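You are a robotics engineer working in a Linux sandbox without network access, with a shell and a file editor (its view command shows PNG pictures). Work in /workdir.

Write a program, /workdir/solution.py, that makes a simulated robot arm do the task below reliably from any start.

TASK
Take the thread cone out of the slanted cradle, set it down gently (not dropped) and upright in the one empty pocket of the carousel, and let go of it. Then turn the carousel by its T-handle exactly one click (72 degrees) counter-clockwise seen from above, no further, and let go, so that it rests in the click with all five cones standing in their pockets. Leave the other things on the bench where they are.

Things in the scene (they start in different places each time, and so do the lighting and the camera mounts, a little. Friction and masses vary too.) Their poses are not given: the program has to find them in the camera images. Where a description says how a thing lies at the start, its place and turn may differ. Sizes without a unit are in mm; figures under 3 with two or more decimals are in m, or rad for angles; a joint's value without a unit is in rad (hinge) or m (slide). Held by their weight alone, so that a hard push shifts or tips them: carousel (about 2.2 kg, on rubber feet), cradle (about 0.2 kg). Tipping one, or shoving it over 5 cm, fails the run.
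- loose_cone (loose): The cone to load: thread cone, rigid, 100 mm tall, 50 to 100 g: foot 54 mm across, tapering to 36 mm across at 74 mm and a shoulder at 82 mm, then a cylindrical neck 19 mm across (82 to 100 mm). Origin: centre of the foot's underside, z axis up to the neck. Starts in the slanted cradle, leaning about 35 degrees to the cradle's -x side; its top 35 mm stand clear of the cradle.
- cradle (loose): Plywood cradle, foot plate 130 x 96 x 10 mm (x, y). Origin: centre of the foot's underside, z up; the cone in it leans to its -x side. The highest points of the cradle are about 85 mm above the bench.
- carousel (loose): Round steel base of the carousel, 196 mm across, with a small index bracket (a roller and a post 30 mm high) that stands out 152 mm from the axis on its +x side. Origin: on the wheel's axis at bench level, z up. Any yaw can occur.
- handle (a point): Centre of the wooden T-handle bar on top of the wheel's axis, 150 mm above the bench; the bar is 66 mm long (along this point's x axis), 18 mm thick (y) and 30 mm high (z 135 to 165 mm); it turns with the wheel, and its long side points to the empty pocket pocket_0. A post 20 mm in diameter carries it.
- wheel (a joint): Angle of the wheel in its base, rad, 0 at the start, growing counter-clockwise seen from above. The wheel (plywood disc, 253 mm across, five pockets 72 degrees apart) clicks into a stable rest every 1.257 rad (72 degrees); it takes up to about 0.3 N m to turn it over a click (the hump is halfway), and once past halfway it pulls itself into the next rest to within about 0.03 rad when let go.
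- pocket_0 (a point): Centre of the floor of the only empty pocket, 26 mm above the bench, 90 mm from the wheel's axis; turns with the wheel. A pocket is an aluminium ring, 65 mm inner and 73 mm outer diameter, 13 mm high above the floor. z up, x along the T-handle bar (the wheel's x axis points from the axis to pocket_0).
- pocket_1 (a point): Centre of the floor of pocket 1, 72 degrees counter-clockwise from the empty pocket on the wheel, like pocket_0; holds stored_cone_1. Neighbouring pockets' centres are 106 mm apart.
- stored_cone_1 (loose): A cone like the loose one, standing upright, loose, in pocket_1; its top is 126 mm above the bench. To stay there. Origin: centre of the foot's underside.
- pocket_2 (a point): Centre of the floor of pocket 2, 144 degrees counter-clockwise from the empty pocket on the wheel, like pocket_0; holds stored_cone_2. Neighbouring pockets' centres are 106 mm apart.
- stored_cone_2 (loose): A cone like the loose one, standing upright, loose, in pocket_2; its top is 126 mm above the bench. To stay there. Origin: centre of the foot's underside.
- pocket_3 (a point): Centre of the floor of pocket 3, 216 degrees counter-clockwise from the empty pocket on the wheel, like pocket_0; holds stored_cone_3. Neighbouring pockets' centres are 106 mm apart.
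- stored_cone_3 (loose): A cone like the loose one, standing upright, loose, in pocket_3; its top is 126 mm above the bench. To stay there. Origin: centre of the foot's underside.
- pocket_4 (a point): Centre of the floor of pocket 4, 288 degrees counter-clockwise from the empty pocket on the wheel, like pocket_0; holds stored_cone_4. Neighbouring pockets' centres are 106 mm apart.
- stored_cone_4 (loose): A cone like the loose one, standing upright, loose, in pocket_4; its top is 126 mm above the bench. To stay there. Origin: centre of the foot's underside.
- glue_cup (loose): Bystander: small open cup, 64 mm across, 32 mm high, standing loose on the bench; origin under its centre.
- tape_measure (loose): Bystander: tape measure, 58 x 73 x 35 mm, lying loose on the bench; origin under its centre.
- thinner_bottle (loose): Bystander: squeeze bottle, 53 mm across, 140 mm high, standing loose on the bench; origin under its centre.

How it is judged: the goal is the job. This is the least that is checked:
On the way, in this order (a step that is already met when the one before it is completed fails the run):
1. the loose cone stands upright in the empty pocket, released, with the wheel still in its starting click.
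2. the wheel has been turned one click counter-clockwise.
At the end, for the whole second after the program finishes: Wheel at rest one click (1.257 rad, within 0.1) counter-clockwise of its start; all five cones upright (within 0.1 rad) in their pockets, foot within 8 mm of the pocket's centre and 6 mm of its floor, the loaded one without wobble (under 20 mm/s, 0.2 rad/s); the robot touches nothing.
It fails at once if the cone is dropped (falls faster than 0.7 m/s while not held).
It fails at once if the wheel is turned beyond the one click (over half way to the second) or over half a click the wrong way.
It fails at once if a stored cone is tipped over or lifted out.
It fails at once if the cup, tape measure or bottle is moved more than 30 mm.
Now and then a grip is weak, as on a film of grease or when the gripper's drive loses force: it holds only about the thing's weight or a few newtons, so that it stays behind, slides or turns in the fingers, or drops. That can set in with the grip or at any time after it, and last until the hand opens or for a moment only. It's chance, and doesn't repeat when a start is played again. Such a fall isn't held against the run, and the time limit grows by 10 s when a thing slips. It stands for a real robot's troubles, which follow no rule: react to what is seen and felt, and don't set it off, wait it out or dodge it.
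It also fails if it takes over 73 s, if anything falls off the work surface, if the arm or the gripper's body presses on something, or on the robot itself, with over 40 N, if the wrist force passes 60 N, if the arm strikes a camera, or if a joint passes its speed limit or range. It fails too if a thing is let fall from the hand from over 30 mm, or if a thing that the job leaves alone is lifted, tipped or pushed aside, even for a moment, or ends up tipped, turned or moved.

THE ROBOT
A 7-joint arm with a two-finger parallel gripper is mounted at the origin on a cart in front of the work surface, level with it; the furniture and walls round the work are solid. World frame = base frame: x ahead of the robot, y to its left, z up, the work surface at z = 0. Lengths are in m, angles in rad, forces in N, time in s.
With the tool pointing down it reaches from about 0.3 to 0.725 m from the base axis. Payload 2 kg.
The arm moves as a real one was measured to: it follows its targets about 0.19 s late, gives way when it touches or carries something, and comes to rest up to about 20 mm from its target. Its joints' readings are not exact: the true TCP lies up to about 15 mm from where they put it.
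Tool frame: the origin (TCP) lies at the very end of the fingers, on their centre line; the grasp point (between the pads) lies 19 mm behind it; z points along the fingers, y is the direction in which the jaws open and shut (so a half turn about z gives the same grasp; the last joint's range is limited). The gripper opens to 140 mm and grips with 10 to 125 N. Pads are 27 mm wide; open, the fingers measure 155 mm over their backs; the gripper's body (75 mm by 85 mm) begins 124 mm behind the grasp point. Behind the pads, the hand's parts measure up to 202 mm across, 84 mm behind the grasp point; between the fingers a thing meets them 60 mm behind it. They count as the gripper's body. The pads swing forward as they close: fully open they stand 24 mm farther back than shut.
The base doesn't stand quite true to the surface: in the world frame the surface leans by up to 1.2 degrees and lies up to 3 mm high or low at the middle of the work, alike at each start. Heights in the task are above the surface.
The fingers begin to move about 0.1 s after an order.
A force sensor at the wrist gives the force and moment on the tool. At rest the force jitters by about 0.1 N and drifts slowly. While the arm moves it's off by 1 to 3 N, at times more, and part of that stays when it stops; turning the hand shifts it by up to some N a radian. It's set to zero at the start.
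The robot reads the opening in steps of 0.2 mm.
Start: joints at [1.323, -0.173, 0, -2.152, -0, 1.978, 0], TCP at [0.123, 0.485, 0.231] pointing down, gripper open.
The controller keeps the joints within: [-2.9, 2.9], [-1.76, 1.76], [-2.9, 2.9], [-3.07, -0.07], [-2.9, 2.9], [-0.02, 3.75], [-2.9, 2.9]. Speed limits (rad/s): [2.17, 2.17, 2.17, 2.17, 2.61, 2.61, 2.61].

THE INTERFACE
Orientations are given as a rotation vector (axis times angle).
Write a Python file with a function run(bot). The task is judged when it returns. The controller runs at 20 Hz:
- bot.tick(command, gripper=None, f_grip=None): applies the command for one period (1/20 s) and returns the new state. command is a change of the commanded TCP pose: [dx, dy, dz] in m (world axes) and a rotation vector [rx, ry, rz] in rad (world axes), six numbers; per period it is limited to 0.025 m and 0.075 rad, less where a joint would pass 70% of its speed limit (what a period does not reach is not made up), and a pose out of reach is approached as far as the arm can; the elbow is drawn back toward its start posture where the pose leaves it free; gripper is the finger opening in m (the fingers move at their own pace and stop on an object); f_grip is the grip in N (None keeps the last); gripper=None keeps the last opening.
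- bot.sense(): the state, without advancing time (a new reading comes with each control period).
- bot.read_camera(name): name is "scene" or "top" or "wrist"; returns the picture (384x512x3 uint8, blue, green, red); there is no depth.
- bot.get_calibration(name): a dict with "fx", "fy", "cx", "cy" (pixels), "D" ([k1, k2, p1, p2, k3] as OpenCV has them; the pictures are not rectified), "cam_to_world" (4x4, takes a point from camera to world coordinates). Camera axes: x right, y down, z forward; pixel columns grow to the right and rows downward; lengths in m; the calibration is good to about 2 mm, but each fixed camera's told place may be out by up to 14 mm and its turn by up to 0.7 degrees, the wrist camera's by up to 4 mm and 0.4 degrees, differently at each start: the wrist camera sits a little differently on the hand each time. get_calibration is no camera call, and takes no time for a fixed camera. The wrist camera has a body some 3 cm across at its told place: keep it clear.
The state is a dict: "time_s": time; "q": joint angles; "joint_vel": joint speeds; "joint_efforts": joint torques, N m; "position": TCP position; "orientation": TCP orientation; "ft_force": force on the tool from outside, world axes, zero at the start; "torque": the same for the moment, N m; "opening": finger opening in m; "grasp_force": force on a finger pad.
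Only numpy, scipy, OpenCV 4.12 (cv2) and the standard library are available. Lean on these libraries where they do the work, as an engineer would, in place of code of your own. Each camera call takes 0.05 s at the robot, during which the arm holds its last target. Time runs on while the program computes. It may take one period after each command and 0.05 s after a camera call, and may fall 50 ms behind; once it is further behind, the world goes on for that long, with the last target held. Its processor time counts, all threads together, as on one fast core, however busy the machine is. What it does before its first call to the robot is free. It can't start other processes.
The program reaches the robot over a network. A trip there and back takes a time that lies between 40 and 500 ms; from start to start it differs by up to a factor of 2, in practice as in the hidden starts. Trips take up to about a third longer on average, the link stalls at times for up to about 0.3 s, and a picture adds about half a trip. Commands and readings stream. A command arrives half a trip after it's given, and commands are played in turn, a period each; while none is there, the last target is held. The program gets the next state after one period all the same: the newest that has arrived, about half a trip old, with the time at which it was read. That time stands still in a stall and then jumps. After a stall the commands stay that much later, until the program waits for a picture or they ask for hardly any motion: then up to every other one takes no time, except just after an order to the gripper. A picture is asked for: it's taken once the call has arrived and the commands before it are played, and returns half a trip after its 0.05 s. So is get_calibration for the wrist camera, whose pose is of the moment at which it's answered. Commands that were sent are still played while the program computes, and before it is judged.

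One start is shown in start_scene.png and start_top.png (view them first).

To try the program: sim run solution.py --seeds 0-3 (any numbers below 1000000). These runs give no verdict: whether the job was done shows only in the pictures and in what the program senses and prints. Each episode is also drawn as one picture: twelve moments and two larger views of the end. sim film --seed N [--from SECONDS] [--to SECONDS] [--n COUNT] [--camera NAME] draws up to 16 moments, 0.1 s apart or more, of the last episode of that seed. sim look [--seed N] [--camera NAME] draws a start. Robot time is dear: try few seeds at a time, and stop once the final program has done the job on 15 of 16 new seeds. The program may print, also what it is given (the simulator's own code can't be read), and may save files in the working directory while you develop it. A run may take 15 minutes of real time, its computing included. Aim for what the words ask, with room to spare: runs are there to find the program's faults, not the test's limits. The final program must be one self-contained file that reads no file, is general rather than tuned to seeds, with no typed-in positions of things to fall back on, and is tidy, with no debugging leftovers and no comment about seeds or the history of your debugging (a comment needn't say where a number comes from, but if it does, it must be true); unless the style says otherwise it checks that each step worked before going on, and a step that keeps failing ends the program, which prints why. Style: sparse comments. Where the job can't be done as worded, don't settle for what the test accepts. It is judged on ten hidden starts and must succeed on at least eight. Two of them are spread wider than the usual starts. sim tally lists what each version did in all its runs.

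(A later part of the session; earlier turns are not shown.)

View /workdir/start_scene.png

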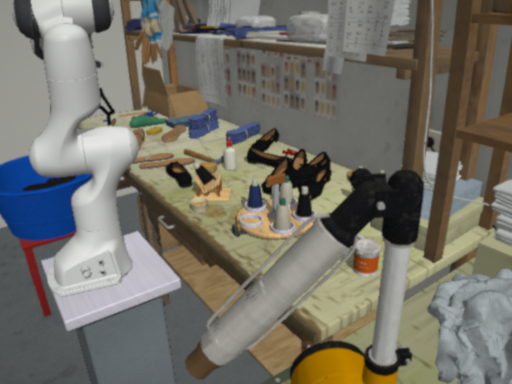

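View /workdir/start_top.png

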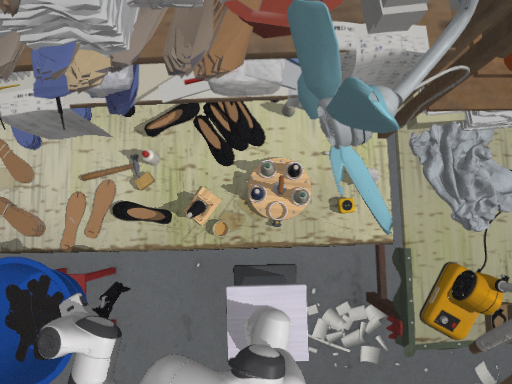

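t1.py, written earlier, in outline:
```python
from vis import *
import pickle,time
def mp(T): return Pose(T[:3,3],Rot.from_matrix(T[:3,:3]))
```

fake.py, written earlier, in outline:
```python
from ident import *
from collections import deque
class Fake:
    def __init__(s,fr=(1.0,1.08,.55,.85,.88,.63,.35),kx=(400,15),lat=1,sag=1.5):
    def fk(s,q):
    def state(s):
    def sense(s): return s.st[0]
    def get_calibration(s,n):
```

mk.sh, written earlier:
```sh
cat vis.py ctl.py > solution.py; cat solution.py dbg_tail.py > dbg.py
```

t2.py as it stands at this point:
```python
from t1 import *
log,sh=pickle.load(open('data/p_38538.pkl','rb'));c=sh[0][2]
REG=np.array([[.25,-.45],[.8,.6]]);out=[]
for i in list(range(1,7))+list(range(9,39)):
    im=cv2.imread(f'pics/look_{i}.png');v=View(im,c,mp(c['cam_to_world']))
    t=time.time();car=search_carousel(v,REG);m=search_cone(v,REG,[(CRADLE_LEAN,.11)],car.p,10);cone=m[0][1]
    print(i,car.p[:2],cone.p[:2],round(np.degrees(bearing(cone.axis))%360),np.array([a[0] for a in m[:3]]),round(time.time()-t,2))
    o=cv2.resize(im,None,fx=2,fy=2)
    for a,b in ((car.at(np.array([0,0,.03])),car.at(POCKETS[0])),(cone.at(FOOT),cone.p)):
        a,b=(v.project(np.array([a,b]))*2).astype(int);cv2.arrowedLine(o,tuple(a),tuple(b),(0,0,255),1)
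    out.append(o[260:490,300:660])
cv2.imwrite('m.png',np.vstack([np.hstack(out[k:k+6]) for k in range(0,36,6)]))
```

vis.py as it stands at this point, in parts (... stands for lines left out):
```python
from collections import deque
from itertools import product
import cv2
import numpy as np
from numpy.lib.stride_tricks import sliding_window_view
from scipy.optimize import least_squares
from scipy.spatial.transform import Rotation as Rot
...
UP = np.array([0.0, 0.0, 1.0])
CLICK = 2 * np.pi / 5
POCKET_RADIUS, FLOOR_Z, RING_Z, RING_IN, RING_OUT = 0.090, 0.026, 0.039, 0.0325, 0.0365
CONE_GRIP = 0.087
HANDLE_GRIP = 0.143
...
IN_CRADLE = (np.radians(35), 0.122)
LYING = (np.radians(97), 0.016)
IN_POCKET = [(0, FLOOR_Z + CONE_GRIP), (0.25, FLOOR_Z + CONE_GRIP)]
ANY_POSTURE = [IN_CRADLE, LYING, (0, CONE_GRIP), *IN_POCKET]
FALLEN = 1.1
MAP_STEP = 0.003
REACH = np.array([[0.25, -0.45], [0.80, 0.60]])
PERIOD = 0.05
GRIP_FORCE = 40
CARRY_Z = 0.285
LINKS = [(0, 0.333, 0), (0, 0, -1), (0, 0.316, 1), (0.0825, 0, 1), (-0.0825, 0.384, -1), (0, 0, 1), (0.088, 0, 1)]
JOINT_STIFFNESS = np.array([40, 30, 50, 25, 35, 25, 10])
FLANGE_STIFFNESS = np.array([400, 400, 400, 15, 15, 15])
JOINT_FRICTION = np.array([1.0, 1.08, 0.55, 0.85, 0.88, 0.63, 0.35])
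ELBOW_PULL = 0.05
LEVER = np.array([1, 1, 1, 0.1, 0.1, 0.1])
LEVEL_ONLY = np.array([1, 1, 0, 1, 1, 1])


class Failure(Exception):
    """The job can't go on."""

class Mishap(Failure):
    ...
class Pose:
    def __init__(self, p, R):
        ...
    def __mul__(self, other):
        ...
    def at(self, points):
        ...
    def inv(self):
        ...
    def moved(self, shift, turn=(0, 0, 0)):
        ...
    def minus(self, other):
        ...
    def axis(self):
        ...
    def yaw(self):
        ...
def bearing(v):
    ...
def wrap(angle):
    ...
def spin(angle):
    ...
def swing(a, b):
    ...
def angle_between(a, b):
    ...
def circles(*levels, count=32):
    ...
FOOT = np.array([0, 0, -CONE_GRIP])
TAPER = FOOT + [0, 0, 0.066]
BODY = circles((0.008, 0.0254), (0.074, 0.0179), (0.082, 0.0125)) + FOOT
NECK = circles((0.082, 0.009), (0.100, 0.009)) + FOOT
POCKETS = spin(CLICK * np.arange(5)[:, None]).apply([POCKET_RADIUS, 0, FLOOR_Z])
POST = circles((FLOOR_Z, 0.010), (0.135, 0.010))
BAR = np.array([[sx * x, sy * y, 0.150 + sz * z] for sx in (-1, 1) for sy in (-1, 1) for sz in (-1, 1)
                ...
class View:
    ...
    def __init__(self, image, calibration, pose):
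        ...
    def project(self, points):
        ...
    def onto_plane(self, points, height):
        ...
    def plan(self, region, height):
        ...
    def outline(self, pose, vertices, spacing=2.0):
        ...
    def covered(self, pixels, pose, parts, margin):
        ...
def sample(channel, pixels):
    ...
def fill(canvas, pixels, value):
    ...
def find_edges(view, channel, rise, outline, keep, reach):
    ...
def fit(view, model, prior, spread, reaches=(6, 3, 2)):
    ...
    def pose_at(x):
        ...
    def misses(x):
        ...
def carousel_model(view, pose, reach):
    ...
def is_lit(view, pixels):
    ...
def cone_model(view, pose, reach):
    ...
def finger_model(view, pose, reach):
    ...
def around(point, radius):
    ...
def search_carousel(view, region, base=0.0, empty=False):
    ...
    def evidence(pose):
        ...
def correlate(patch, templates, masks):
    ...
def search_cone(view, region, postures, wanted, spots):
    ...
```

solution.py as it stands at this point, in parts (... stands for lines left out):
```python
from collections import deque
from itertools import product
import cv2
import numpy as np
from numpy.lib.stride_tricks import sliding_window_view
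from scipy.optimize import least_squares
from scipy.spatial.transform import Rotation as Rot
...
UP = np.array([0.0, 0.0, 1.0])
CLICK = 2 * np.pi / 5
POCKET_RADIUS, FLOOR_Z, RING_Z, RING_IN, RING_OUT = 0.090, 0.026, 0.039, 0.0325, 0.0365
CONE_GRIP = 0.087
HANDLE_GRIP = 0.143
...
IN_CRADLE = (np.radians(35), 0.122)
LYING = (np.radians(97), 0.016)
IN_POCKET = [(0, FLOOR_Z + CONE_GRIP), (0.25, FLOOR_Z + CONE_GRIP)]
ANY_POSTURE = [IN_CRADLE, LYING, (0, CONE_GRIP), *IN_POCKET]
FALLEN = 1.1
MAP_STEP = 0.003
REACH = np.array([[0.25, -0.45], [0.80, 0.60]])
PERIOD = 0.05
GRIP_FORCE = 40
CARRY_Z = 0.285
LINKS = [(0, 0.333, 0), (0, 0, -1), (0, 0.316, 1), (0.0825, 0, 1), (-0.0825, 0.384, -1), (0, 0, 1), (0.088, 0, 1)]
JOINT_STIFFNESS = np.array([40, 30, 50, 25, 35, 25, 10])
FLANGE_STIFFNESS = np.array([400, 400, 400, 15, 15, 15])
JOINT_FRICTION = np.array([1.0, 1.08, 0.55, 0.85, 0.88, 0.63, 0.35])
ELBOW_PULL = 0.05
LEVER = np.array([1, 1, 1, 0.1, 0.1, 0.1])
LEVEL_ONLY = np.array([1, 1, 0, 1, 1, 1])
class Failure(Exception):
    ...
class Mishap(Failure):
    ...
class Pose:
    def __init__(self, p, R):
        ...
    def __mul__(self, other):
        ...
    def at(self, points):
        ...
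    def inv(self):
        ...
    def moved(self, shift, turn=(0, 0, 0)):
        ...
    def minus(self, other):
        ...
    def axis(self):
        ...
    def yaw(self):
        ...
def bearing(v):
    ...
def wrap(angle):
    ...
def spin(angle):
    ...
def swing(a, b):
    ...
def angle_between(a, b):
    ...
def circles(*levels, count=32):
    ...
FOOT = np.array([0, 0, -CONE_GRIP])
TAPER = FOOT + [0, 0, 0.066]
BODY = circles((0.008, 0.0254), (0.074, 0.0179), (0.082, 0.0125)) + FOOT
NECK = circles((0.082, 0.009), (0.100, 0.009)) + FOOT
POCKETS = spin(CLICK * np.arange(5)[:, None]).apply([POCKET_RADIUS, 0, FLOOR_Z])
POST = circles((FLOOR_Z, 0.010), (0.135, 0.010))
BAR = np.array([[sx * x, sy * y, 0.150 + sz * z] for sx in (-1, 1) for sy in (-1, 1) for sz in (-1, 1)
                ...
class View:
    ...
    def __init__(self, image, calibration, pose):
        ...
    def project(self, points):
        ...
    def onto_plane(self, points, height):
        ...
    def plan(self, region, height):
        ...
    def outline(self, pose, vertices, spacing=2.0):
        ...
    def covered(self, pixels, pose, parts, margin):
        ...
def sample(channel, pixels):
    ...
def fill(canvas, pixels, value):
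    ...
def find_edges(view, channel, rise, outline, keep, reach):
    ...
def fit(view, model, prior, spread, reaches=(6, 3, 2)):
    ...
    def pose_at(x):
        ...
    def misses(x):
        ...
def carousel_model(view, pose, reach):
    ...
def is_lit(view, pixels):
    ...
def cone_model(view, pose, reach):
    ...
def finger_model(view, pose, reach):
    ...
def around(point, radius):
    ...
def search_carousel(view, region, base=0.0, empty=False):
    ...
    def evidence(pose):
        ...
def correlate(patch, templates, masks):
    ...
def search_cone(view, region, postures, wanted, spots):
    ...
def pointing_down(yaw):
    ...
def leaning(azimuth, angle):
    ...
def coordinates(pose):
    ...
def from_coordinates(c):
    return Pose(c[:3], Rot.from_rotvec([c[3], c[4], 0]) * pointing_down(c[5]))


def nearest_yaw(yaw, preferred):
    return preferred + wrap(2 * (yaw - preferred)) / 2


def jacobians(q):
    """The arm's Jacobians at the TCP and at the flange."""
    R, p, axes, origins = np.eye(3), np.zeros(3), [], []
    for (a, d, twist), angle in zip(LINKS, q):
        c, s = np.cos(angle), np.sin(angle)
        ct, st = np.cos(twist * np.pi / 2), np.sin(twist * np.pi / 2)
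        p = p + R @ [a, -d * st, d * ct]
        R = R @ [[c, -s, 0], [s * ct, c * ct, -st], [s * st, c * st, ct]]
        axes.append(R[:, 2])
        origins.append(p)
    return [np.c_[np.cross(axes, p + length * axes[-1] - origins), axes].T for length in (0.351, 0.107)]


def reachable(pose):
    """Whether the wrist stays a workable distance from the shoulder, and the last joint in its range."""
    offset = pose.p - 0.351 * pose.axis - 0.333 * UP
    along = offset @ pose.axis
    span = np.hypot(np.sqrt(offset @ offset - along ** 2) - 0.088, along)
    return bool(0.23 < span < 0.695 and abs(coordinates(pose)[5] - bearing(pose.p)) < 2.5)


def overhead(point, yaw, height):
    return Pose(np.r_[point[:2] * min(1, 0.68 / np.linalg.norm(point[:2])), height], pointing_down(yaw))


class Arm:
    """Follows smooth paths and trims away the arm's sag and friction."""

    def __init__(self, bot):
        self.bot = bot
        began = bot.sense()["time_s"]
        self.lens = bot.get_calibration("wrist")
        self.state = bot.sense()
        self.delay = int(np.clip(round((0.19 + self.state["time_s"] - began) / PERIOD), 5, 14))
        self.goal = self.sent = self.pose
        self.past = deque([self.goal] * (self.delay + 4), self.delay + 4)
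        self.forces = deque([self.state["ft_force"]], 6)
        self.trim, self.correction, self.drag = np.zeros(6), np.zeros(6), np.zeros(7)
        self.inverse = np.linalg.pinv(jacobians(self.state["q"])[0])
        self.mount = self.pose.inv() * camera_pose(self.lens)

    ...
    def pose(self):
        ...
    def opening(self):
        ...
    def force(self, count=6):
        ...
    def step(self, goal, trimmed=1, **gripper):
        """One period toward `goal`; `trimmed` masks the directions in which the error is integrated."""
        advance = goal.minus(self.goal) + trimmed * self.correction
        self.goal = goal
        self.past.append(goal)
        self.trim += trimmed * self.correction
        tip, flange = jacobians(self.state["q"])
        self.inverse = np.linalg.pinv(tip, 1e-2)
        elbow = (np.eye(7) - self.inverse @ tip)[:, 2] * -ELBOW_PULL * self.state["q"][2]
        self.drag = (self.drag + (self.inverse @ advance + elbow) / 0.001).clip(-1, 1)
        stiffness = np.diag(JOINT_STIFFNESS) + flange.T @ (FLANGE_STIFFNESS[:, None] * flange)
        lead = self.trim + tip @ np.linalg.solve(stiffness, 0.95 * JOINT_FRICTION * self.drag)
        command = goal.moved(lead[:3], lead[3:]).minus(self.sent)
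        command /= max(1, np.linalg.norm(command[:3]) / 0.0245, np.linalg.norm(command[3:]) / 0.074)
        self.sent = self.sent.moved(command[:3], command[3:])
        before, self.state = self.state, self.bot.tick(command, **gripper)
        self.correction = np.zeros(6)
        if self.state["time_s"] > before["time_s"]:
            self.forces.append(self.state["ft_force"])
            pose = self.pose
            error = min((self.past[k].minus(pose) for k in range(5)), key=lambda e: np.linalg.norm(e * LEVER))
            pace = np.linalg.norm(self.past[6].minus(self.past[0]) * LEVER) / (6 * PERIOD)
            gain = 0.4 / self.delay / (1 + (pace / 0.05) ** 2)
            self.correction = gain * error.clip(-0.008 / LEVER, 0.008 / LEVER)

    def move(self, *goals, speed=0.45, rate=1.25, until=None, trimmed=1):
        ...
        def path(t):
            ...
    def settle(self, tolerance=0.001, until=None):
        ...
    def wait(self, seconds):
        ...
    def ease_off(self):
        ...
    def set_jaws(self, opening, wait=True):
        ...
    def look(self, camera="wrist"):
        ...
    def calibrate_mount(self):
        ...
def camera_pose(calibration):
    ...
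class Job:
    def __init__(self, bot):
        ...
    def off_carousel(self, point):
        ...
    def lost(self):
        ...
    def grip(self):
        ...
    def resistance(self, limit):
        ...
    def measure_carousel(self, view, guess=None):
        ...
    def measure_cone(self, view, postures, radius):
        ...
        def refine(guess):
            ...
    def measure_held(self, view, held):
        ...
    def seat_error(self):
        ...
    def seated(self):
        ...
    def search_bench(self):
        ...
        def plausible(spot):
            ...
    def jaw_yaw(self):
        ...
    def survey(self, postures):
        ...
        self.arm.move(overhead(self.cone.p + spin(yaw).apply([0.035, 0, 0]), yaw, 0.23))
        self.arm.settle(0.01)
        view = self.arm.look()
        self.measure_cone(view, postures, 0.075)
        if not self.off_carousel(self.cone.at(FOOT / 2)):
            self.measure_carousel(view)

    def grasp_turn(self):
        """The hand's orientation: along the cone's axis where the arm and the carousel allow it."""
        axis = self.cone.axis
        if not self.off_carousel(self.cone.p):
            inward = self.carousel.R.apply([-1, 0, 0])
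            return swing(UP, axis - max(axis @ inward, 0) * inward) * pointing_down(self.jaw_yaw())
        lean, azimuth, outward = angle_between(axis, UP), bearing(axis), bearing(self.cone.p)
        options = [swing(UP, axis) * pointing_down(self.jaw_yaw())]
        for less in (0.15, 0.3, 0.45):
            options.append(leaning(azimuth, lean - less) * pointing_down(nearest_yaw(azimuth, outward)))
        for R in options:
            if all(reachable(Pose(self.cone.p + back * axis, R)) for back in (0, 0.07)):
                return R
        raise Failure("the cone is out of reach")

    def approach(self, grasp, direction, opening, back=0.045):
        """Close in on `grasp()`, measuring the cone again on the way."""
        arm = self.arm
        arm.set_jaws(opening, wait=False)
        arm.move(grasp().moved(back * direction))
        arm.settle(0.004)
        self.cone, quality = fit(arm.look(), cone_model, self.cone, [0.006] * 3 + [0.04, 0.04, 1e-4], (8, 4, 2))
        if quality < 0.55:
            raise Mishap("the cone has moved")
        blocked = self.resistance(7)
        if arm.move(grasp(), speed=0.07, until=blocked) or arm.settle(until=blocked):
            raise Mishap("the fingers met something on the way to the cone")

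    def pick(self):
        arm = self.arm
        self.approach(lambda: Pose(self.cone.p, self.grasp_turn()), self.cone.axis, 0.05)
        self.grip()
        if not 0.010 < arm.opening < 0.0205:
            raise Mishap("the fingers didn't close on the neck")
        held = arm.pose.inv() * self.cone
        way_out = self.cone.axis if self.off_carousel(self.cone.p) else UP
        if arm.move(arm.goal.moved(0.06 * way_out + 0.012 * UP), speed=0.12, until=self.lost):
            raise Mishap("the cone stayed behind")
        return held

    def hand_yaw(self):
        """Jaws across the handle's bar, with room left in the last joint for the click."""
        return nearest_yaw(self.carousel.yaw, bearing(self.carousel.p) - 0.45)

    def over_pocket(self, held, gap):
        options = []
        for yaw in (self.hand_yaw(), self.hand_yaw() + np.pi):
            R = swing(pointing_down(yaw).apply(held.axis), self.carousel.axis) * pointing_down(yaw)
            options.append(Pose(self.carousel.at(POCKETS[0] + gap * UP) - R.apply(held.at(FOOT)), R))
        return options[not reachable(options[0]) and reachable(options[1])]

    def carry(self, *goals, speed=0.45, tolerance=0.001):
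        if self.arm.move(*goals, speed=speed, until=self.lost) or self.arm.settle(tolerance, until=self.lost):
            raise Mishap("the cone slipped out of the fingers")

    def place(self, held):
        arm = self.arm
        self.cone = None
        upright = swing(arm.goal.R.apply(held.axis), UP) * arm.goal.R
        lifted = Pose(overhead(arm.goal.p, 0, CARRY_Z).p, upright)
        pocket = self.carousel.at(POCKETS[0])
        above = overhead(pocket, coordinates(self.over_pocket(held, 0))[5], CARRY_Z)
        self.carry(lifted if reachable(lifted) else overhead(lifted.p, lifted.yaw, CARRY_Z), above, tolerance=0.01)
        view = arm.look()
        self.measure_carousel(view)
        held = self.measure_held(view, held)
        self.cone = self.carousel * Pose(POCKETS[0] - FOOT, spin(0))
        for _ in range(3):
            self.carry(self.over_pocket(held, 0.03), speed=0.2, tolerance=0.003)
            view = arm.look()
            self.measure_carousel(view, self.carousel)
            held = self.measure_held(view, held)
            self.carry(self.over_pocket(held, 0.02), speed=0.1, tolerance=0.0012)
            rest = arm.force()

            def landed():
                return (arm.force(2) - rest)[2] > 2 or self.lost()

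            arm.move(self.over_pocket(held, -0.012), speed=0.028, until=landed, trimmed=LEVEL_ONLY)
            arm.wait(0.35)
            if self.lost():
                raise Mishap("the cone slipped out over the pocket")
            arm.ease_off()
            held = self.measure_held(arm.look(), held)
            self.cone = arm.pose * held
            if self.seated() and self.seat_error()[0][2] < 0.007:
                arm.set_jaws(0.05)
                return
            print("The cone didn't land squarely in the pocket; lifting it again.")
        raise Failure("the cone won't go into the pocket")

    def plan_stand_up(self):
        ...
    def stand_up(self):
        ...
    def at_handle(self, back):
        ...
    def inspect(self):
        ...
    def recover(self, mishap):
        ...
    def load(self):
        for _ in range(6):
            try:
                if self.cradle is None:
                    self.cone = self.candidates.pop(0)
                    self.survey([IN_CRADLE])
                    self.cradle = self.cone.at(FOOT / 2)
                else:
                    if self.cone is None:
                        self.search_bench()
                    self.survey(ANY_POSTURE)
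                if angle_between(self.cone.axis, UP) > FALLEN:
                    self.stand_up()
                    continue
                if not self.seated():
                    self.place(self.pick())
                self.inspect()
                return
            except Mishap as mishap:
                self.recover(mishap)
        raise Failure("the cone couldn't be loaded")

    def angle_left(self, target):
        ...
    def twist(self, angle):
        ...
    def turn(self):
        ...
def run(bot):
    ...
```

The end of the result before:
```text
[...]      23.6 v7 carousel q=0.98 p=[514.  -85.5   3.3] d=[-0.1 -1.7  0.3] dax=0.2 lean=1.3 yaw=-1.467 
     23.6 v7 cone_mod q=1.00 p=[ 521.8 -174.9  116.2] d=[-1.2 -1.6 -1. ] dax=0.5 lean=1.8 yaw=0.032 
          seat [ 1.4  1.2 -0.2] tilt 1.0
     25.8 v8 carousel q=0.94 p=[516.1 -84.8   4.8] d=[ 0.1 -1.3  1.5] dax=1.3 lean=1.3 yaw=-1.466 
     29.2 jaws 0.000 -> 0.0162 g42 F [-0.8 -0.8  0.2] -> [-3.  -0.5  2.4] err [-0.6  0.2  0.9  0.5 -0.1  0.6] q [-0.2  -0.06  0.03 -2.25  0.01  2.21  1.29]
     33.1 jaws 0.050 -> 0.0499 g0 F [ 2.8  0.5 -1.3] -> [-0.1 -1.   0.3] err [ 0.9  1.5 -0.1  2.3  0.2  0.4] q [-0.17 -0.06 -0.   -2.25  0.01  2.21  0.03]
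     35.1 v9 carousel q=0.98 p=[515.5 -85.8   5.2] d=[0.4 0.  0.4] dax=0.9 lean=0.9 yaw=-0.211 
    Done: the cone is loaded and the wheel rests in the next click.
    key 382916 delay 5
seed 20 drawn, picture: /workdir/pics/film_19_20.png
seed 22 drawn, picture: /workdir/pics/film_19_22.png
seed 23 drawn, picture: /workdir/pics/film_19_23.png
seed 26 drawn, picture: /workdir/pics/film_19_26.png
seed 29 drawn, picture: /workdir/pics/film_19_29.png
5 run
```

```bash
cd /workdir; cat > t7.py <<'E'
from t1 import *
log,sh=pickle.load(open('data/p_38538.pkl','rb'))
o=[]
for i,crop in ((0,(60,0,440,240)),(1,(130,0,510,240))):
    im=cv2.resize(sh[i][1][crop[1]:crop[3],crop[0]:crop[2]],None,fx=4,fy=4,interpolation=cv2.INTER_CUBIC);v=View(sh[i][1],sh[i][2],mp(sh[i][2]['cam_to_world']))
    for (x,z),c in (((.75,.55),(0,0,255)),((.8,.55),(0,255,0)),((.8,.65),(255,0,0)),((.75,.65),(255,0,255))):
        for y in np.arange(-.4,.61,.1):
            u=(v.project(np.array([[x,y,z]]))[0]-crop[:2])*4;cv2.circle(im,tuple(u.astype(int)),4 if abs(y)>.01 else 8,c,-1)
    o.append(im)
cv2.imwrite('m.png',np.vstack(o))
E
python3 t7.py
```

View /workdir/m.png

View /workdir/pics/film_19_20.png

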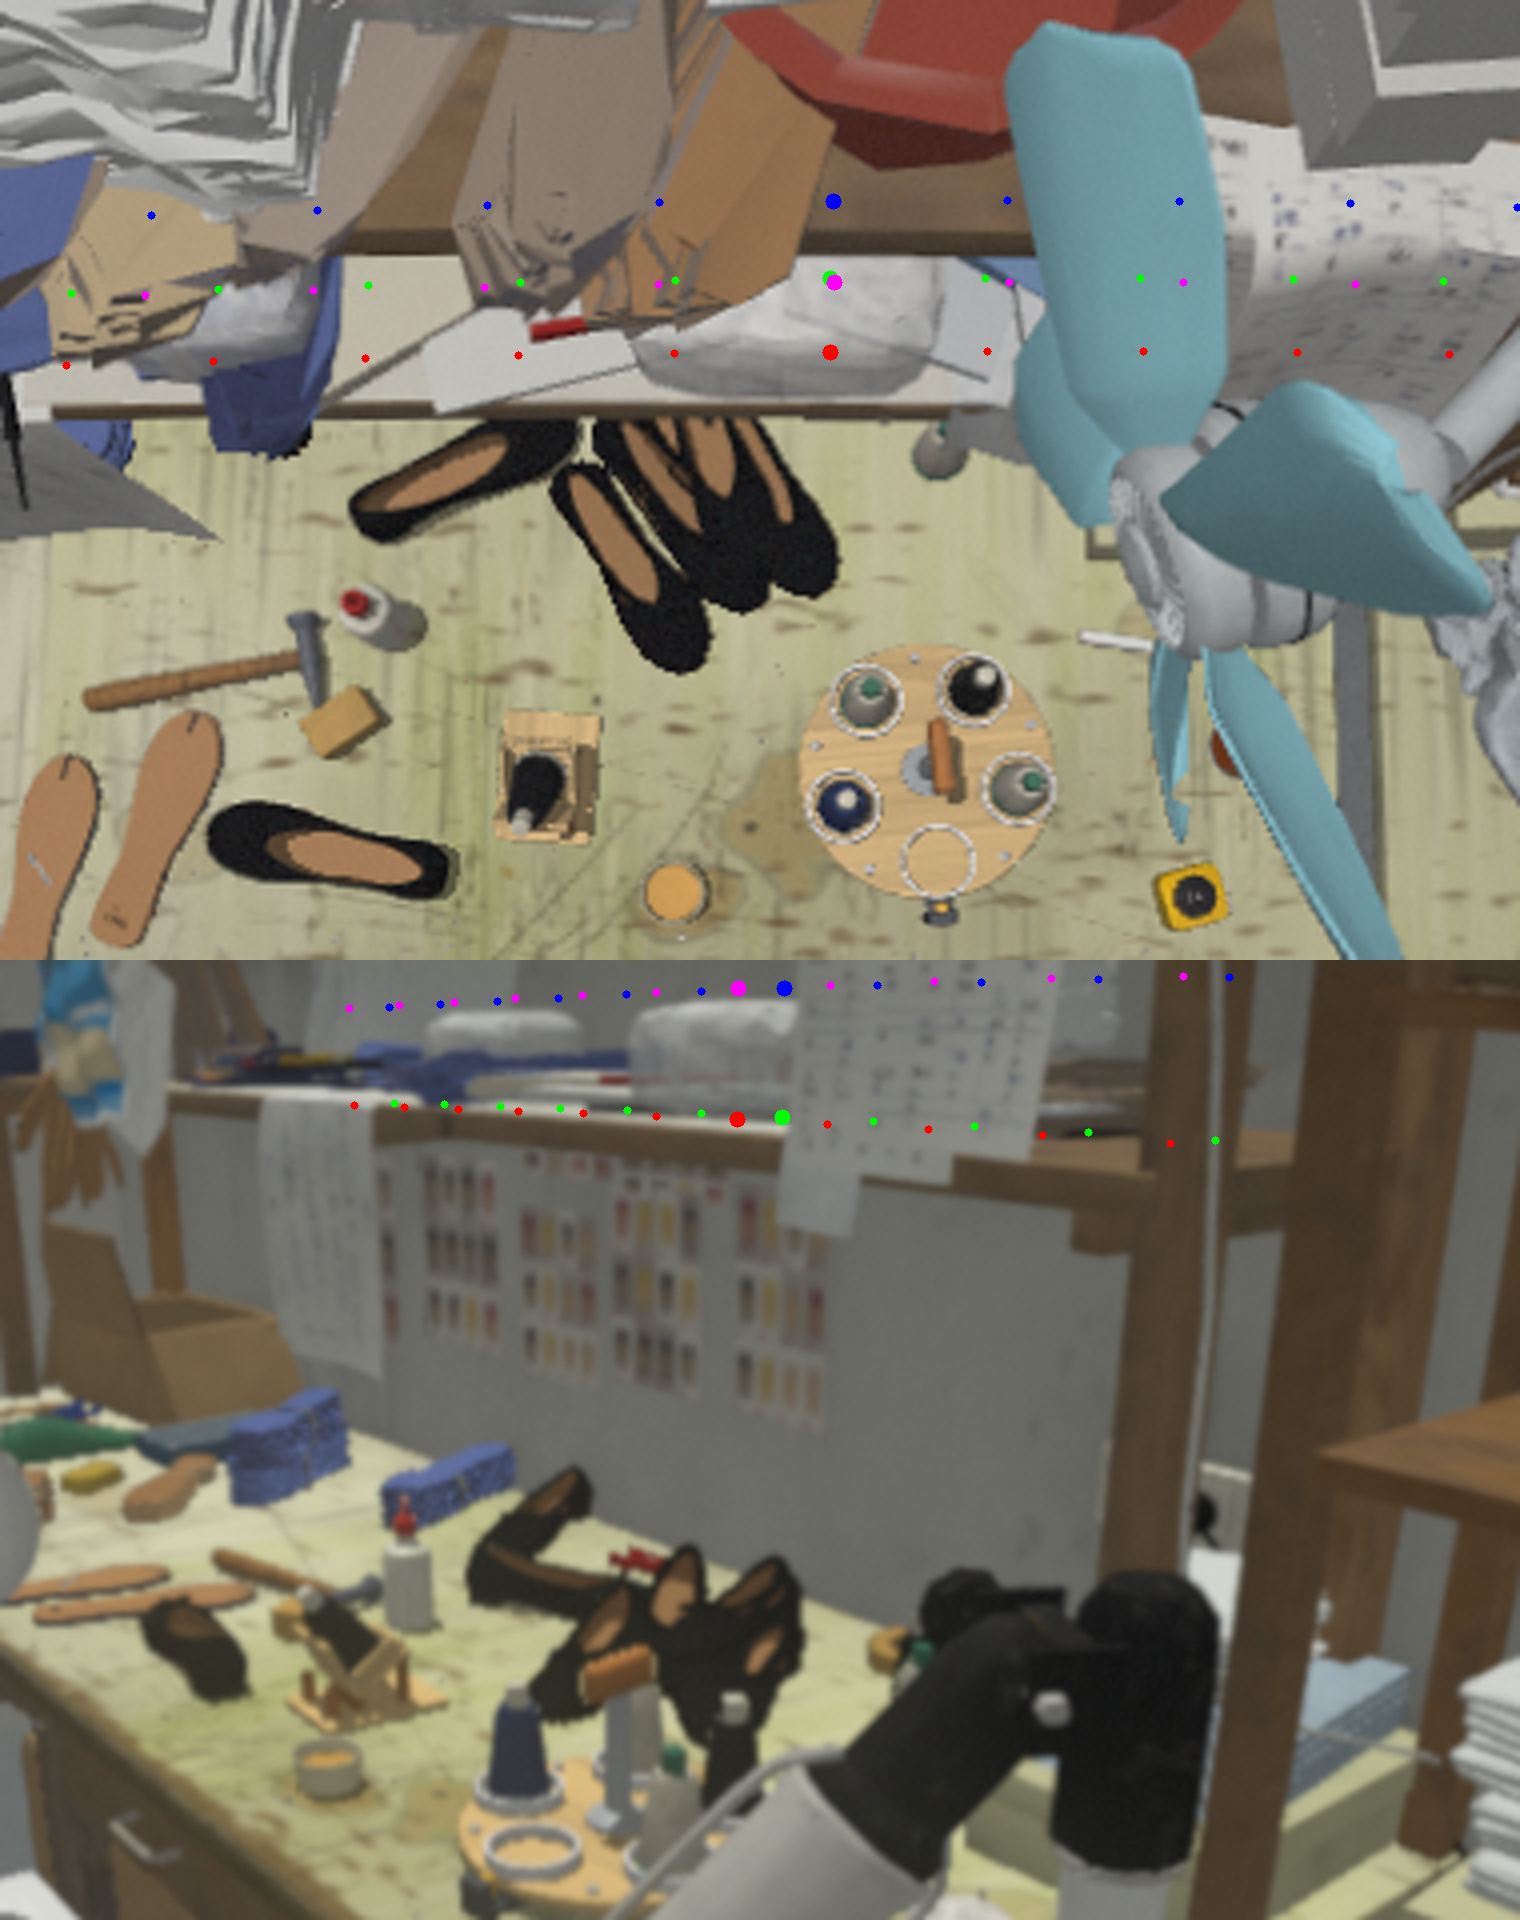

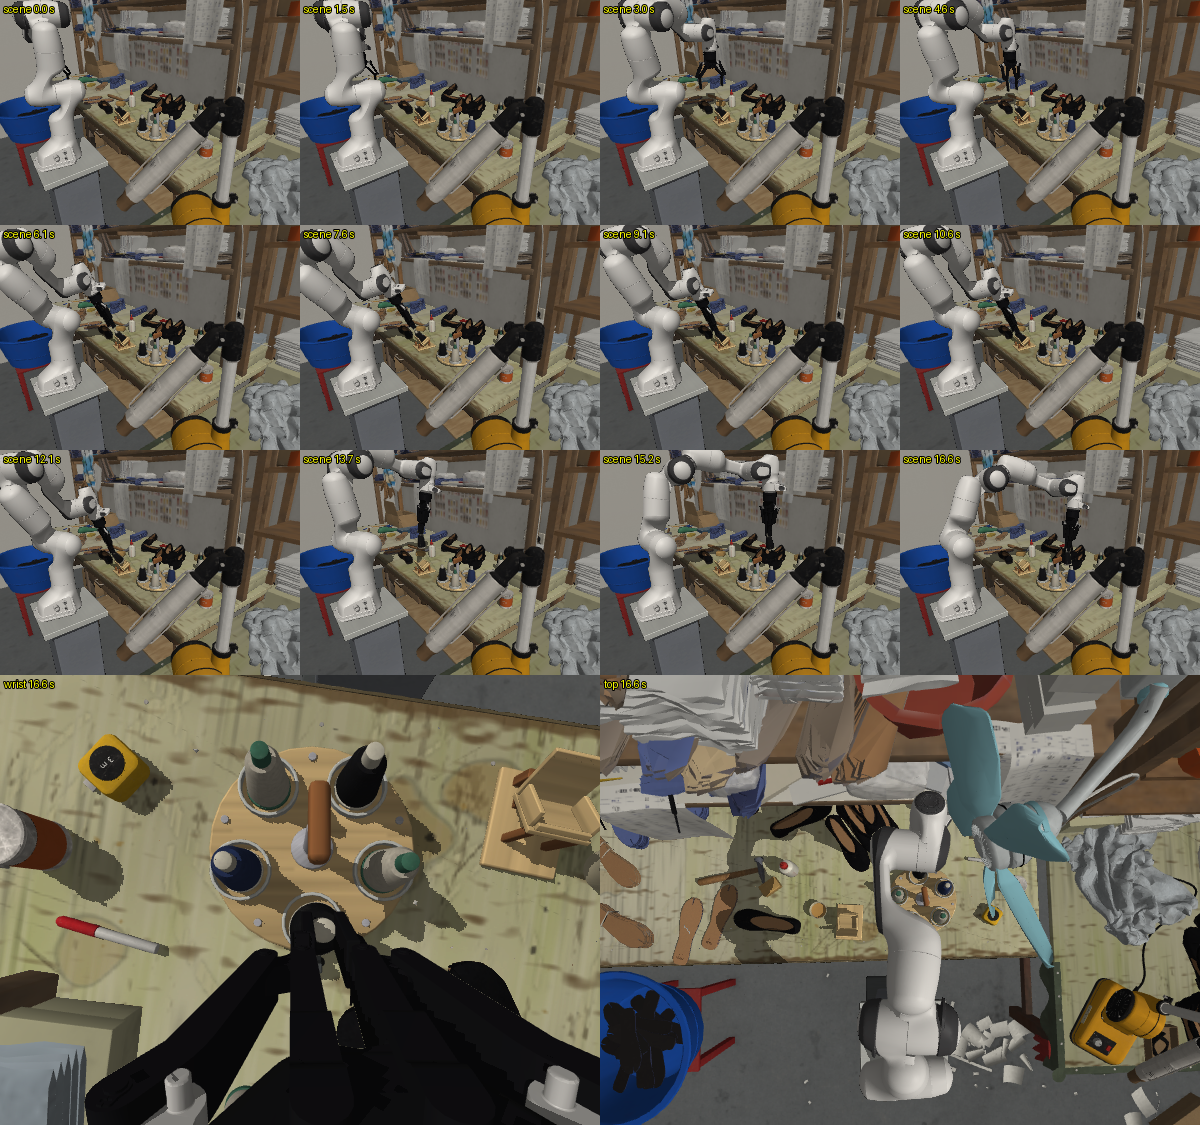

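```bash
cd /workdir; cat > t8.py <<'E'
from t1 import *
log,sh=pickle.load(open('data/p_38538.pkl','rb'));c=sh[0][2];K=np.array([[c['fx'],0,c['cx']],[0,c['fy'],c['cy']],[0,0,1]])
def ld(i): return cv2.undistort(cv2.imread(f'pics/look_{i}.png',0),K,c['D'])
a=ld(1);S=cv2.SIFT_create(contrastThreshold=.01)
bench=np.float32([[20,215],[75,215],[100,205],[140,212],[110,172],[215,150],[245,130],[170,120],[280,240],[330,240],[180,238]])
tg=np.float32([[205,82],[250,90],[225,85],[345,130],[385,228],[392,125],[335,150],[310,10]])
def track(a,b,P,r=12):
    out=[]
    for x,y in P.astype(int):
        t=a[max(y-r,0):y+r,max(x-r,0):x+r];x0,y0=max(x-r-35,0),max(y-r-35,0);m=cv2.matchTemplate(b[y0:y+r+35,x0:x+r+35],t,cv2.TM_CCOEFF_NORMED)
        m=cv2.resize(m,None,fx=8,fy=8,interpolation=cv2.INTER_CUBIC);j,i=np.unravel_index(m.argmax(),m.shape);out.append([x0+(i-3.5)/8+min(r,x),y0+(j-3.5)/8+min(r,y)])
    return np.float32(out)
Z=[]
for i in list(range(2,7))+list(range(9,39)):
    b=ld(i);H,_=cv2.estimateAffine2D(track(a,b,bench),bench,ransacReprojThreshold=1.)
    w=cv2.warpAffine(b,H,(512,384));d=track(a,w,tg)-tg;ref=np.median(d[:3],0)
    if np.linalg.norm(ref)>2.5:
        k=d@ref/(ref@ref)*.57/(1.42-.57);Z.append(1.42*k/(1+k))
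print(len(Z),np.median(Z,0))
E
python3 t8.py
python3 - <<'E'
s=open('ctl.py').read()
def rep(a,b):
    global s
    assert a in s,a
    s=s.replace(a,b)
a=s.index('def reachable(');b=s.index('class Arm:')
s=s[:a]+'''def reachable(pose, margin=0.0):
    """Whether the wrist stays a workable distance from the shoulder, within its range and clear of the shelf."""
    offset = pose.p - 0.351 * pose.axis - 0.333 * UP
    along = offset @ pose.axis
    span = np.hypot(np.sqrt(offset @ offset - along ** 2) - 0.088, along)
    wrist = pose.at(WRIST_POINTS)
    return bool(0.23 < span < 0.695 and abs(coordinates(pose)[5] - bearing(pose.p)) < 2.5
                and np.all(wrist[wrist[:, 2] > SHELF_Z, 0] < SHELF_X - margin))


def overhead(point, yaw, height):
    x, y = point[:2] * min(1, 0.68 / np.linalg.norm(point[:2]))
    return Pose([min(x, SHELF_X - 0.035), y, height], pointing_down(yaw))


'''+s[b:]
a=s.index('    def grasp_turn(');b=s.index('    def approach(')
s=s[:a]+'''    def plan_hold(self):
        """The cone's pose in the hand: along the fingers if the arm can both take it and set it down so."""
        axis, R = self.cone.axis, pointing_down(self.jaw_yaw())
        if not self.off_carousel(self.cone.p):
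            inward = self.carousel.R.apply([-1, 0, 0])
            return Pose(self.cone.p, swing(UP, axis - max(axis @ inward, 0) * inward) * R).inv() * self.cone
        for slant, roll in product((0, 0.15, -0.15, 0.3, -0.3), np.radians([0, 90, -90, 180])):
            grasp = Pose(self.cone.p, swing(UP, axis) * spin(roll) * R * Rot.from_euler("y", slant))
            held = grasp.inv() * self.cone
            if (all(reachable(grasp.moved(back * axis)) for back in (0, 0.07))
                    and all(reachable(self.over_pocket(held, gap), 0.015) for gap in (0, CARRY_GAP))):
                return held
        raise Failure("the cone or the pocket is out of reach")

'''+s[b:]
rep('''        self.approach(lambda: Pose(self.cone.p, self.grasp_turn()), self.cone.axis, 0.05)
''','''        held = self.plan_hold()
        self.approach(lambda: self.cone * held.inv(), self.cone.axis, 0.05)
''')
rep("        held = arm.pose.inv() * self.cone\n        way_out","        held = arm.pose.inv() * self.cone\n        way_out")
a=s.index('    def over_pocket(');b=s.index('    def carry(')
s=s[:a]+'''    def over_pocket(self, held, gap):
        """The hand's pose that holds the cone upright, `gap` above the pocket's floor, with the jaws tangential."""
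        def hand(yaw, gap):
            R = swing(pointing_down(yaw).apply(held.axis), self.carousel.axis) * pointing_down(yaw)
            return Pose(self.carousel.at(POCKETS[0] + gap * UP) - R.apply(held.at(FOOT)), R)

        yaw = self.hand_yaw()
        if held.axis[2] > -np.cos(0.1) and not reachable(hand(yaw, CARRY_GAP), 0.015) and reachable(hand(yaw + np.pi, 0)):
            yaw += np.pi
        return hand(yaw, gap)

'''+s[b:]
a=s.index('        upright = swing(arm.goal');b=s.index('        view = arm.look()\n        self.measure_carousel(view)\n        held')
s=s[:a]+'''        above = self.over_pocket(held, CARRY_GAP)
        self.carry(overhead(arm.goal.p, coordinates(arm.goal)[5], above.p[2]), above, tolerance=0.01)
'''+s[b:]
open('ctl.py','w').write(s)
s=open('vis.py').read()
rep("CARRY_Z = 0.285\n","""CARRY_GAP = 0.165
# Above SHELF_Z the wrist's centre line and its camera must stay short of SHELF_X to clear the shelf.
SHELF_X, SHELF_Z = 0.655, 0.44
WRIST_POINTS = np.array([[0, 0, -0.24], [0, 0, -0.35], [0, 0, -0.41], [-0.04, 0, -0.225]])
""")
open('vis.py','w').write(s)
E
sh mk.sh
```

```text
27 [0.57   0.5115 0.6266 1.0347 0.8812 1.1175 0.8648 1.6988]
```

```bash
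cd /workdir; python3 - <<'E'
s=open('ctl.py').read()
def rep(a,b):
    global s
    assert a in s,a
    s=s.replace(a,b)
a=s.index('    def over_pocket(');b=s.index('    def carry(')
s=s[:a]+'''    def over_pocket(self, held, yaw, gap):
        """The hand's pose that holds the cone upright, `gap` above the pocket's floor."""
        R = swing(pointing_down(yaw).apply(held.axis), self.carousel.axis) * pointing_down(yaw)
        return Pose(self.carousel.at(POCKETS[0] + gap * UP) - R.apply(held.at(FOOT)), R)

'''+s[b:]
a=s.index('    def plan_hold(');b=s.index('    def approach(')
s=s[:a]+'''    def plan_hold(self):
        """The cone's pose in the hand and the hand's yaw at the pocket; slanted only if reach demands it."""
        axis, R = self.cone.axis, pointing_down(self.jaw_yaw())
        if not self.off_carousel(self.cone.p):
            inward = self.carousel.R.apply([-1, 0, 0])
            grasp = Pose(self.cone.p, swing(UP, axis - max(axis @ inward, 0) * inward) * R)
            return grasp.inv() * self.cone, self.hand_yaw()
        for slant, flip, roll in product((0, 0.12, 0.24, 0.36), (0, np.pi), np.radians([0, 90, -90, 180])):
            for sign in (1, -1):
                grasp = Pose(self.cone.p, swing(UP, axis) * spin(roll) * R * Rot.from_euler("y", sign * slant))
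                held, yaw = grasp.inv() * self.cone, self.hand_yaw() + flip
                if (all(reachable(grasp.moved(back * axis)) for back in (0, 0.07))
                        and all(reachable(self.over_pocket(held, yaw, gap), 0.015) for gap in (0, CARRY_GAP))):
                    return held, yaw
        raise Failure("the cone or the pocket is out of reach")

'''+s[b:]
rep("    def pick(self):\n        arm = self.arm\n        held = self.plan_hold()\n","    def pick(self, held):\n        arm = self.arm\n")
rep("def place(self, held):","def place(self, held, yaw):")
for g in ("CARRY_GAP","0.03","0.02","-0.012"): s=s.replace(f"over_pocket(held, {g})",f"over_pocket(held, yaw, {g})")
rep("                    self.place(self.pick())\n","                    held, yaw = self.plan_hold()\n                    self.place(self.pick(held), yaw)\n")
open('ctl.py','w').write(s)
E
sh mk.sh; cat > reach3.py <<'E'
import solution as S,numpy as np,time
from fake import *
from multiprocessing import Pool
def trial(seed):
    r=np.random.default_rng(seed);f=Fake(sag=4);j=S.Job.__new__(S.Job);a=j.arm=S.Arm(f)
    j.carousel=S.Pose([r.uniform(.49,.59),r.uniform(-.15,0),.005],S.spin(r.uniform(-3.14,3.14) if seed%2 else r.uniform(-1,1)))
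    az=r.uniform(90,205);j.cone=S.Pose([r.uniform(.35,.62),r.uniform(.15,.38),.125],S.leaning(np.radians(az),.61))
    y=j.jaw_yaw();a.move(S.overhead(j.cone.p+S.spin(y).apply([.035,0,0]),y,.23));t=time.time()
    tag=f"cone {j.cone.p[:2].round(2)} az {az:.0f} pocket {j.carousel.at(S.POCKETS[0])[:2].round(2)} yaw {j.carousel.yaw:.1f}"
    try: held,yaw=j.plan_hold()
    except S.Failure: return 1,tag+" NONE"
    t=time.time()-t;g=j.cone*held.inv();t0=f.t;ax=j.cone.axis
    a.move(g.moved(.045*ax));a.move(g,speed=.07);a.settle();e=np.linalg.norm(a.pose.minus(g)[:3]);a.move(g.moved(.06*ax+.012*S.UP),speed=.12)
    ab=j.over_pocket(held,yaw,S.CARRY_GAP);a.move(S.overhead(a.goal.p,S.coordinates(a.goal)[5],ab.p[2]),ab);a.settle(.01);a.move(j.over_pocket(held,yaw,0));a.move(a.goal.moved(.11*S.UP));a.move(j.at_handle(.075));a.move(a.goal.moved(0,S.CLICK*S.UP))
    Q=np.array(f.qs);v=(np.abs(np.diff(Q,axis=0))*20/[2.17,2.17,2.17,2.17,2.61,2.61,2.61]).max(0)
    bad=np.where((Q.min(0)<[-2.85,-1.7,-2.85,-3.03,-2.85,.05,-2.85])|(Q.max(0)>[2.85,1.7,2.85,-.3,2.85,3.7,2.85]))[0]+1
    W=np.array([frames(q)[-1][:3,3] for q in Q]);wx=W[W[:,2]>.42,0].max()
    return len(bad) or v.max()>.7 or wx>.66 or e>.002 or t>.3,f"{tag} cpu {t:.2f} T {f.t-t0:.1f} slant {S.angle_between(held.axis,-S.UP):.2f} e {e*1000:.1f} wx {wx:.3f} bad {bad} v {v.max():.2f}@{v.argmax()+1}"
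with Pool(4) as P:
    R=P.map(trial,range(160))
    for b,r in R:
        if b: print(r)
    print(sum(bool(b) for b,r in R),sum('slant 0.00' in r for b,r in R))
E
OMP_NUM_THREADS=1 python3 reach3.py
```

```text
cone [0.53 0.35] az 103 pocket [ 0.5  -0.12] yaw -2.3 cpu 0.00 T 11.6 slant 0.00 e 0.9 wx 0.565 bad [] v 0.72@4
cone [0.54 0.36] az 97 pocket [0.62 0.02] yaw 0.9 cpu 0.01 T 11.7 slant 0.12 e 0.8 wx 0.597 bad [] v 0.72@4
cone [0.5  0.36] az 92 pocket [0.56 0.05] yaw 1.5 cpu 0.01 T 11.9 slant 0.12 e 0.8 wx 0.562 bad [] v 0.71@4
cone [0.4  0.32] az 203 pocket [ 0.65 -0.07] yaw 0.1 cpu 0.02 T 15.0 slant 0.12 e 0.8 wx 0.611 bad [7] v 0.51@7
cone [0.48 0.17] az 175 pocket [ 0.64 -0.08] yaw 0.0 cpu 0.03 T 14.6 slant 0.12 e 0.9 wx 0.609 bad [7] v 0.48@7
cone [0.35 0.18] az 184 pocket [ 0.65 -0.03] yaw 0.3 cpu 0.02 T 15.1 slant 0.36 e 0.8 wx 0.567 bad [7] v 0.56@7
6 105
```

```bash
cd /workdir; python3 - <<'E'
s=open('ctl.py').read()
a='''                if (all(reachable(grasp.moved(back * axis)) for back in (0, 0.07))
'''
assert a in s
s=s.replace(a,'''                if (all(reachable(grasp.moved(back * axis), twist=1.9) for back in (0, 0.07))
''').replace("def reachable(pose, margin=0.0):","def reachable(pose, margin=0.0, twist=2.5):").replace("bearing(pose.p)) < 2.5\n","bearing(pose.p)) < twist\n")
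open('ctl.py','w').write(s)
E
sh mk.sh; sed -i 's/range(160)/range(400)/; s/v.max()>.7 /v.max()>.75 /' reach3.py; OMP_NUM_THREADS=1 python3 reach3.py; sim run dbg.py --seeds 20 | cut -c1-170
```

```text
cone [0.37 0.22] az 173 pocket [0.65 0.03] yaw 0.4 NONE
cone [0.4  0.32] az 203 pocket [ 0.65 -0.07] yaw 0.1 NONE
cone [0.48 0.17] az 175 pocket [ 0.64 -0.08] yaw 0.0 NONE
cone [0.35 0.18] az 184 pocket [ 0.65 -0.03] yaw 0.3 NONE
cone [0.42 0.27] az 182 pocket [ 0.65 -0.11] yaw 0.4 NONE
cone [0.4 0.2] az 171 pocket [ 0.62 -0.06] yaw -0.2 NONE
cone [0.39 0.16] az 185 pocket [ 0.63 -0.15] yaw -0.2 NONE
cone [0.38 0.15] az 197 pocket [ 0.66 -0.05] yaw 0.5 NONE
cone [0.4  0.18] az 180 pocket [ 0.64 -0.11] yaw -0.0 NONE
cone [0.39 0.22] az 188 pocket [ 0.66 -0.18] yaw -0.4 NONE
cone [0.42 0.21] az 187 pocket [ 0.64 -0.  ] yaw 0.5 NONE
cone [0.37 0.22] az 196 pocket [ 0.64 -0.09] yaw -0.2 NONE
cone [0.38 0.15] az 160 pocket [ 0.64 -0.09] yaw -0.8 NONE
13 280
seed 20: ran (5.35 s, 0.32 s of it while the program computed)
  peaks (forces smoothed over 0.04 s; joint_speed as a share of its limit): {'wrist_N': 2.4, 'joint_speed': 0.34}
  printed:
      0.0 v0 finger_m q=1.00 p=[121.5 481.4 229.9] d=[-0.4 -0.2  3.2] dax=0.0 lean=179.4 yaw=1.327 rel=[-0.3 -0.3 -3.2] [0. 0.]
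      3.9 v2 cone_mod q=1.00 p=[400.8 189.  125.6] d=[-0.6 -1.   3.6] dax=1.1 lean=35.5 yaw=-3.141 
    Stopped: the cone or the pocket is out of reach.
    key 385914 delay 5
seed 20 drawn, picture: /workdir/pics/film_20_20.png
1 run
```

```bash
cd /workdir; python3 - <<'E'
s=open('ctl.py').read()
def rep(a,b):
    global s
    assert a in s,a
    s=s.replace(a,b)
rep("def reachable(pose, margin=0.0, twist=2.5):","def reachable(pose, margin=0.0):");rep("< twist\n","< 2.5\n")
rep('''grasp.moved(back * axis), twist=1.9) for back in (0, 0.07))
                        and all(reachable(self.over_pocket(held, yaw, gap), 0.015) for gap in (0, CARRY_GAP))):''','''grasp.moved(back * axis)) for back in (0, 0.07))
                        and all(reachable(self.over_pocket(held, yaw, gap), 0.015) for gap in (0, CARRY_GAP))
                        and abs(self.arm.joints_at(grasp)[6]) < 2.5):''')
rep('''        for slant, flip, roll in product((0, 0.12, 0.24, 0.36), (0, np.pi), np.radians([0, 90, -90, 180])):''','''        rolls = np.radians([0, 30, -30, 60, -60, 90, -90, 120, -120, 150, -150, 180])
        for slant, flip, roll in product((0, 0.12, 0.24, 0.36), (0, np.pi), rolls):''')
rep("for sign in (1, -1):","for sign in (1, -1) if slant else (1,):")
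a=s.index('def jacobians(');b=s.index('    R, p, axes')
s=s[:a]+'''def kinematics(q):
    """The TCP's pose, and the Jacobians at the TCP and at the flange."""
'''+s[b:]
rep("    return [np.c_[np.cross(axes, p + length * axes[-1] - origins), axes].T for length in (0.351, 0.107)]\n",'''    tip, flange = (np.c_[np.cross(axes, p + length * axes[-1] - origins), axes].T for length in (TOOL_LENGTH, 0.107))
    return Pose(p + TOOL_LENGTH * axes[-1], Rot.from_matrix(R)), tip, flange


def elbow_drift(q, jacobian, inverse):
    """The joint motion per period with which the controller draws the elbow back."""
    return (np.eye(7) - inverse @ jacobian)[:, 2] * -0.05 * q[2]
''')
rep("pose.p - 0.351 * pose.axis","pose.p - TOOL_LENGTH * pose.axis")
rep('jacobians(self.state["q"])[0]','kinematics(self.state["q"])[1]');rep('tip, flange = jacobians(self.state["q"])','_, tip, flange = kinematics(self.state["q"])')
rep('''(np.eye(7) - self.inverse @ tip)[:, 2] * -ELBOW_PULL * self.state["q"][2]''','''elbow_drift(self.state["q"], tip, self.inverse)''')
rep('''    def step(''','''    def joints_at(self, goal):
        """Roughly where a move to `goal` would leave the joints."""
        q = self.state["q"]
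        for c in np.linspace(coordinates(self.pose), coordinates(goal), 20):
            pose, tip, _ = kinematics(q)
            inverse = np.linalg.pinv(tip, 1e-2)
            q = q + inverse @ from_coordinates(c).minus(pose) + 4 * elbow_drift(q, tip, inverse)
        return q

    def step(''')
open('ctl.py','w').write(s)
s=open('vis.py').read()
rep("ELBOW_PULL = 0.05\n","TOOL_LENGTH = 0.351\n")
open('vis.py','w').write(s)
E
sh mk.sh; OMP_NUM_THREADS=1 python3 reach3.py
```

```text
cone [0.5  0.37] az 91 pocket [ 0.64 -0.06] yaw 0.0 cpu 0.03 T 11.9 slant 0.12 e 0.8 wx 0.603 bad [] v 0.77@4
cone [0.35 0.18] az 184 pocket [ 0.65 -0.03] yaw 0.3 NONE
cone [0.38 0.15] az 197 pocket [ 0.66 -0.05] yaw 0.5 NONE
3 280
```

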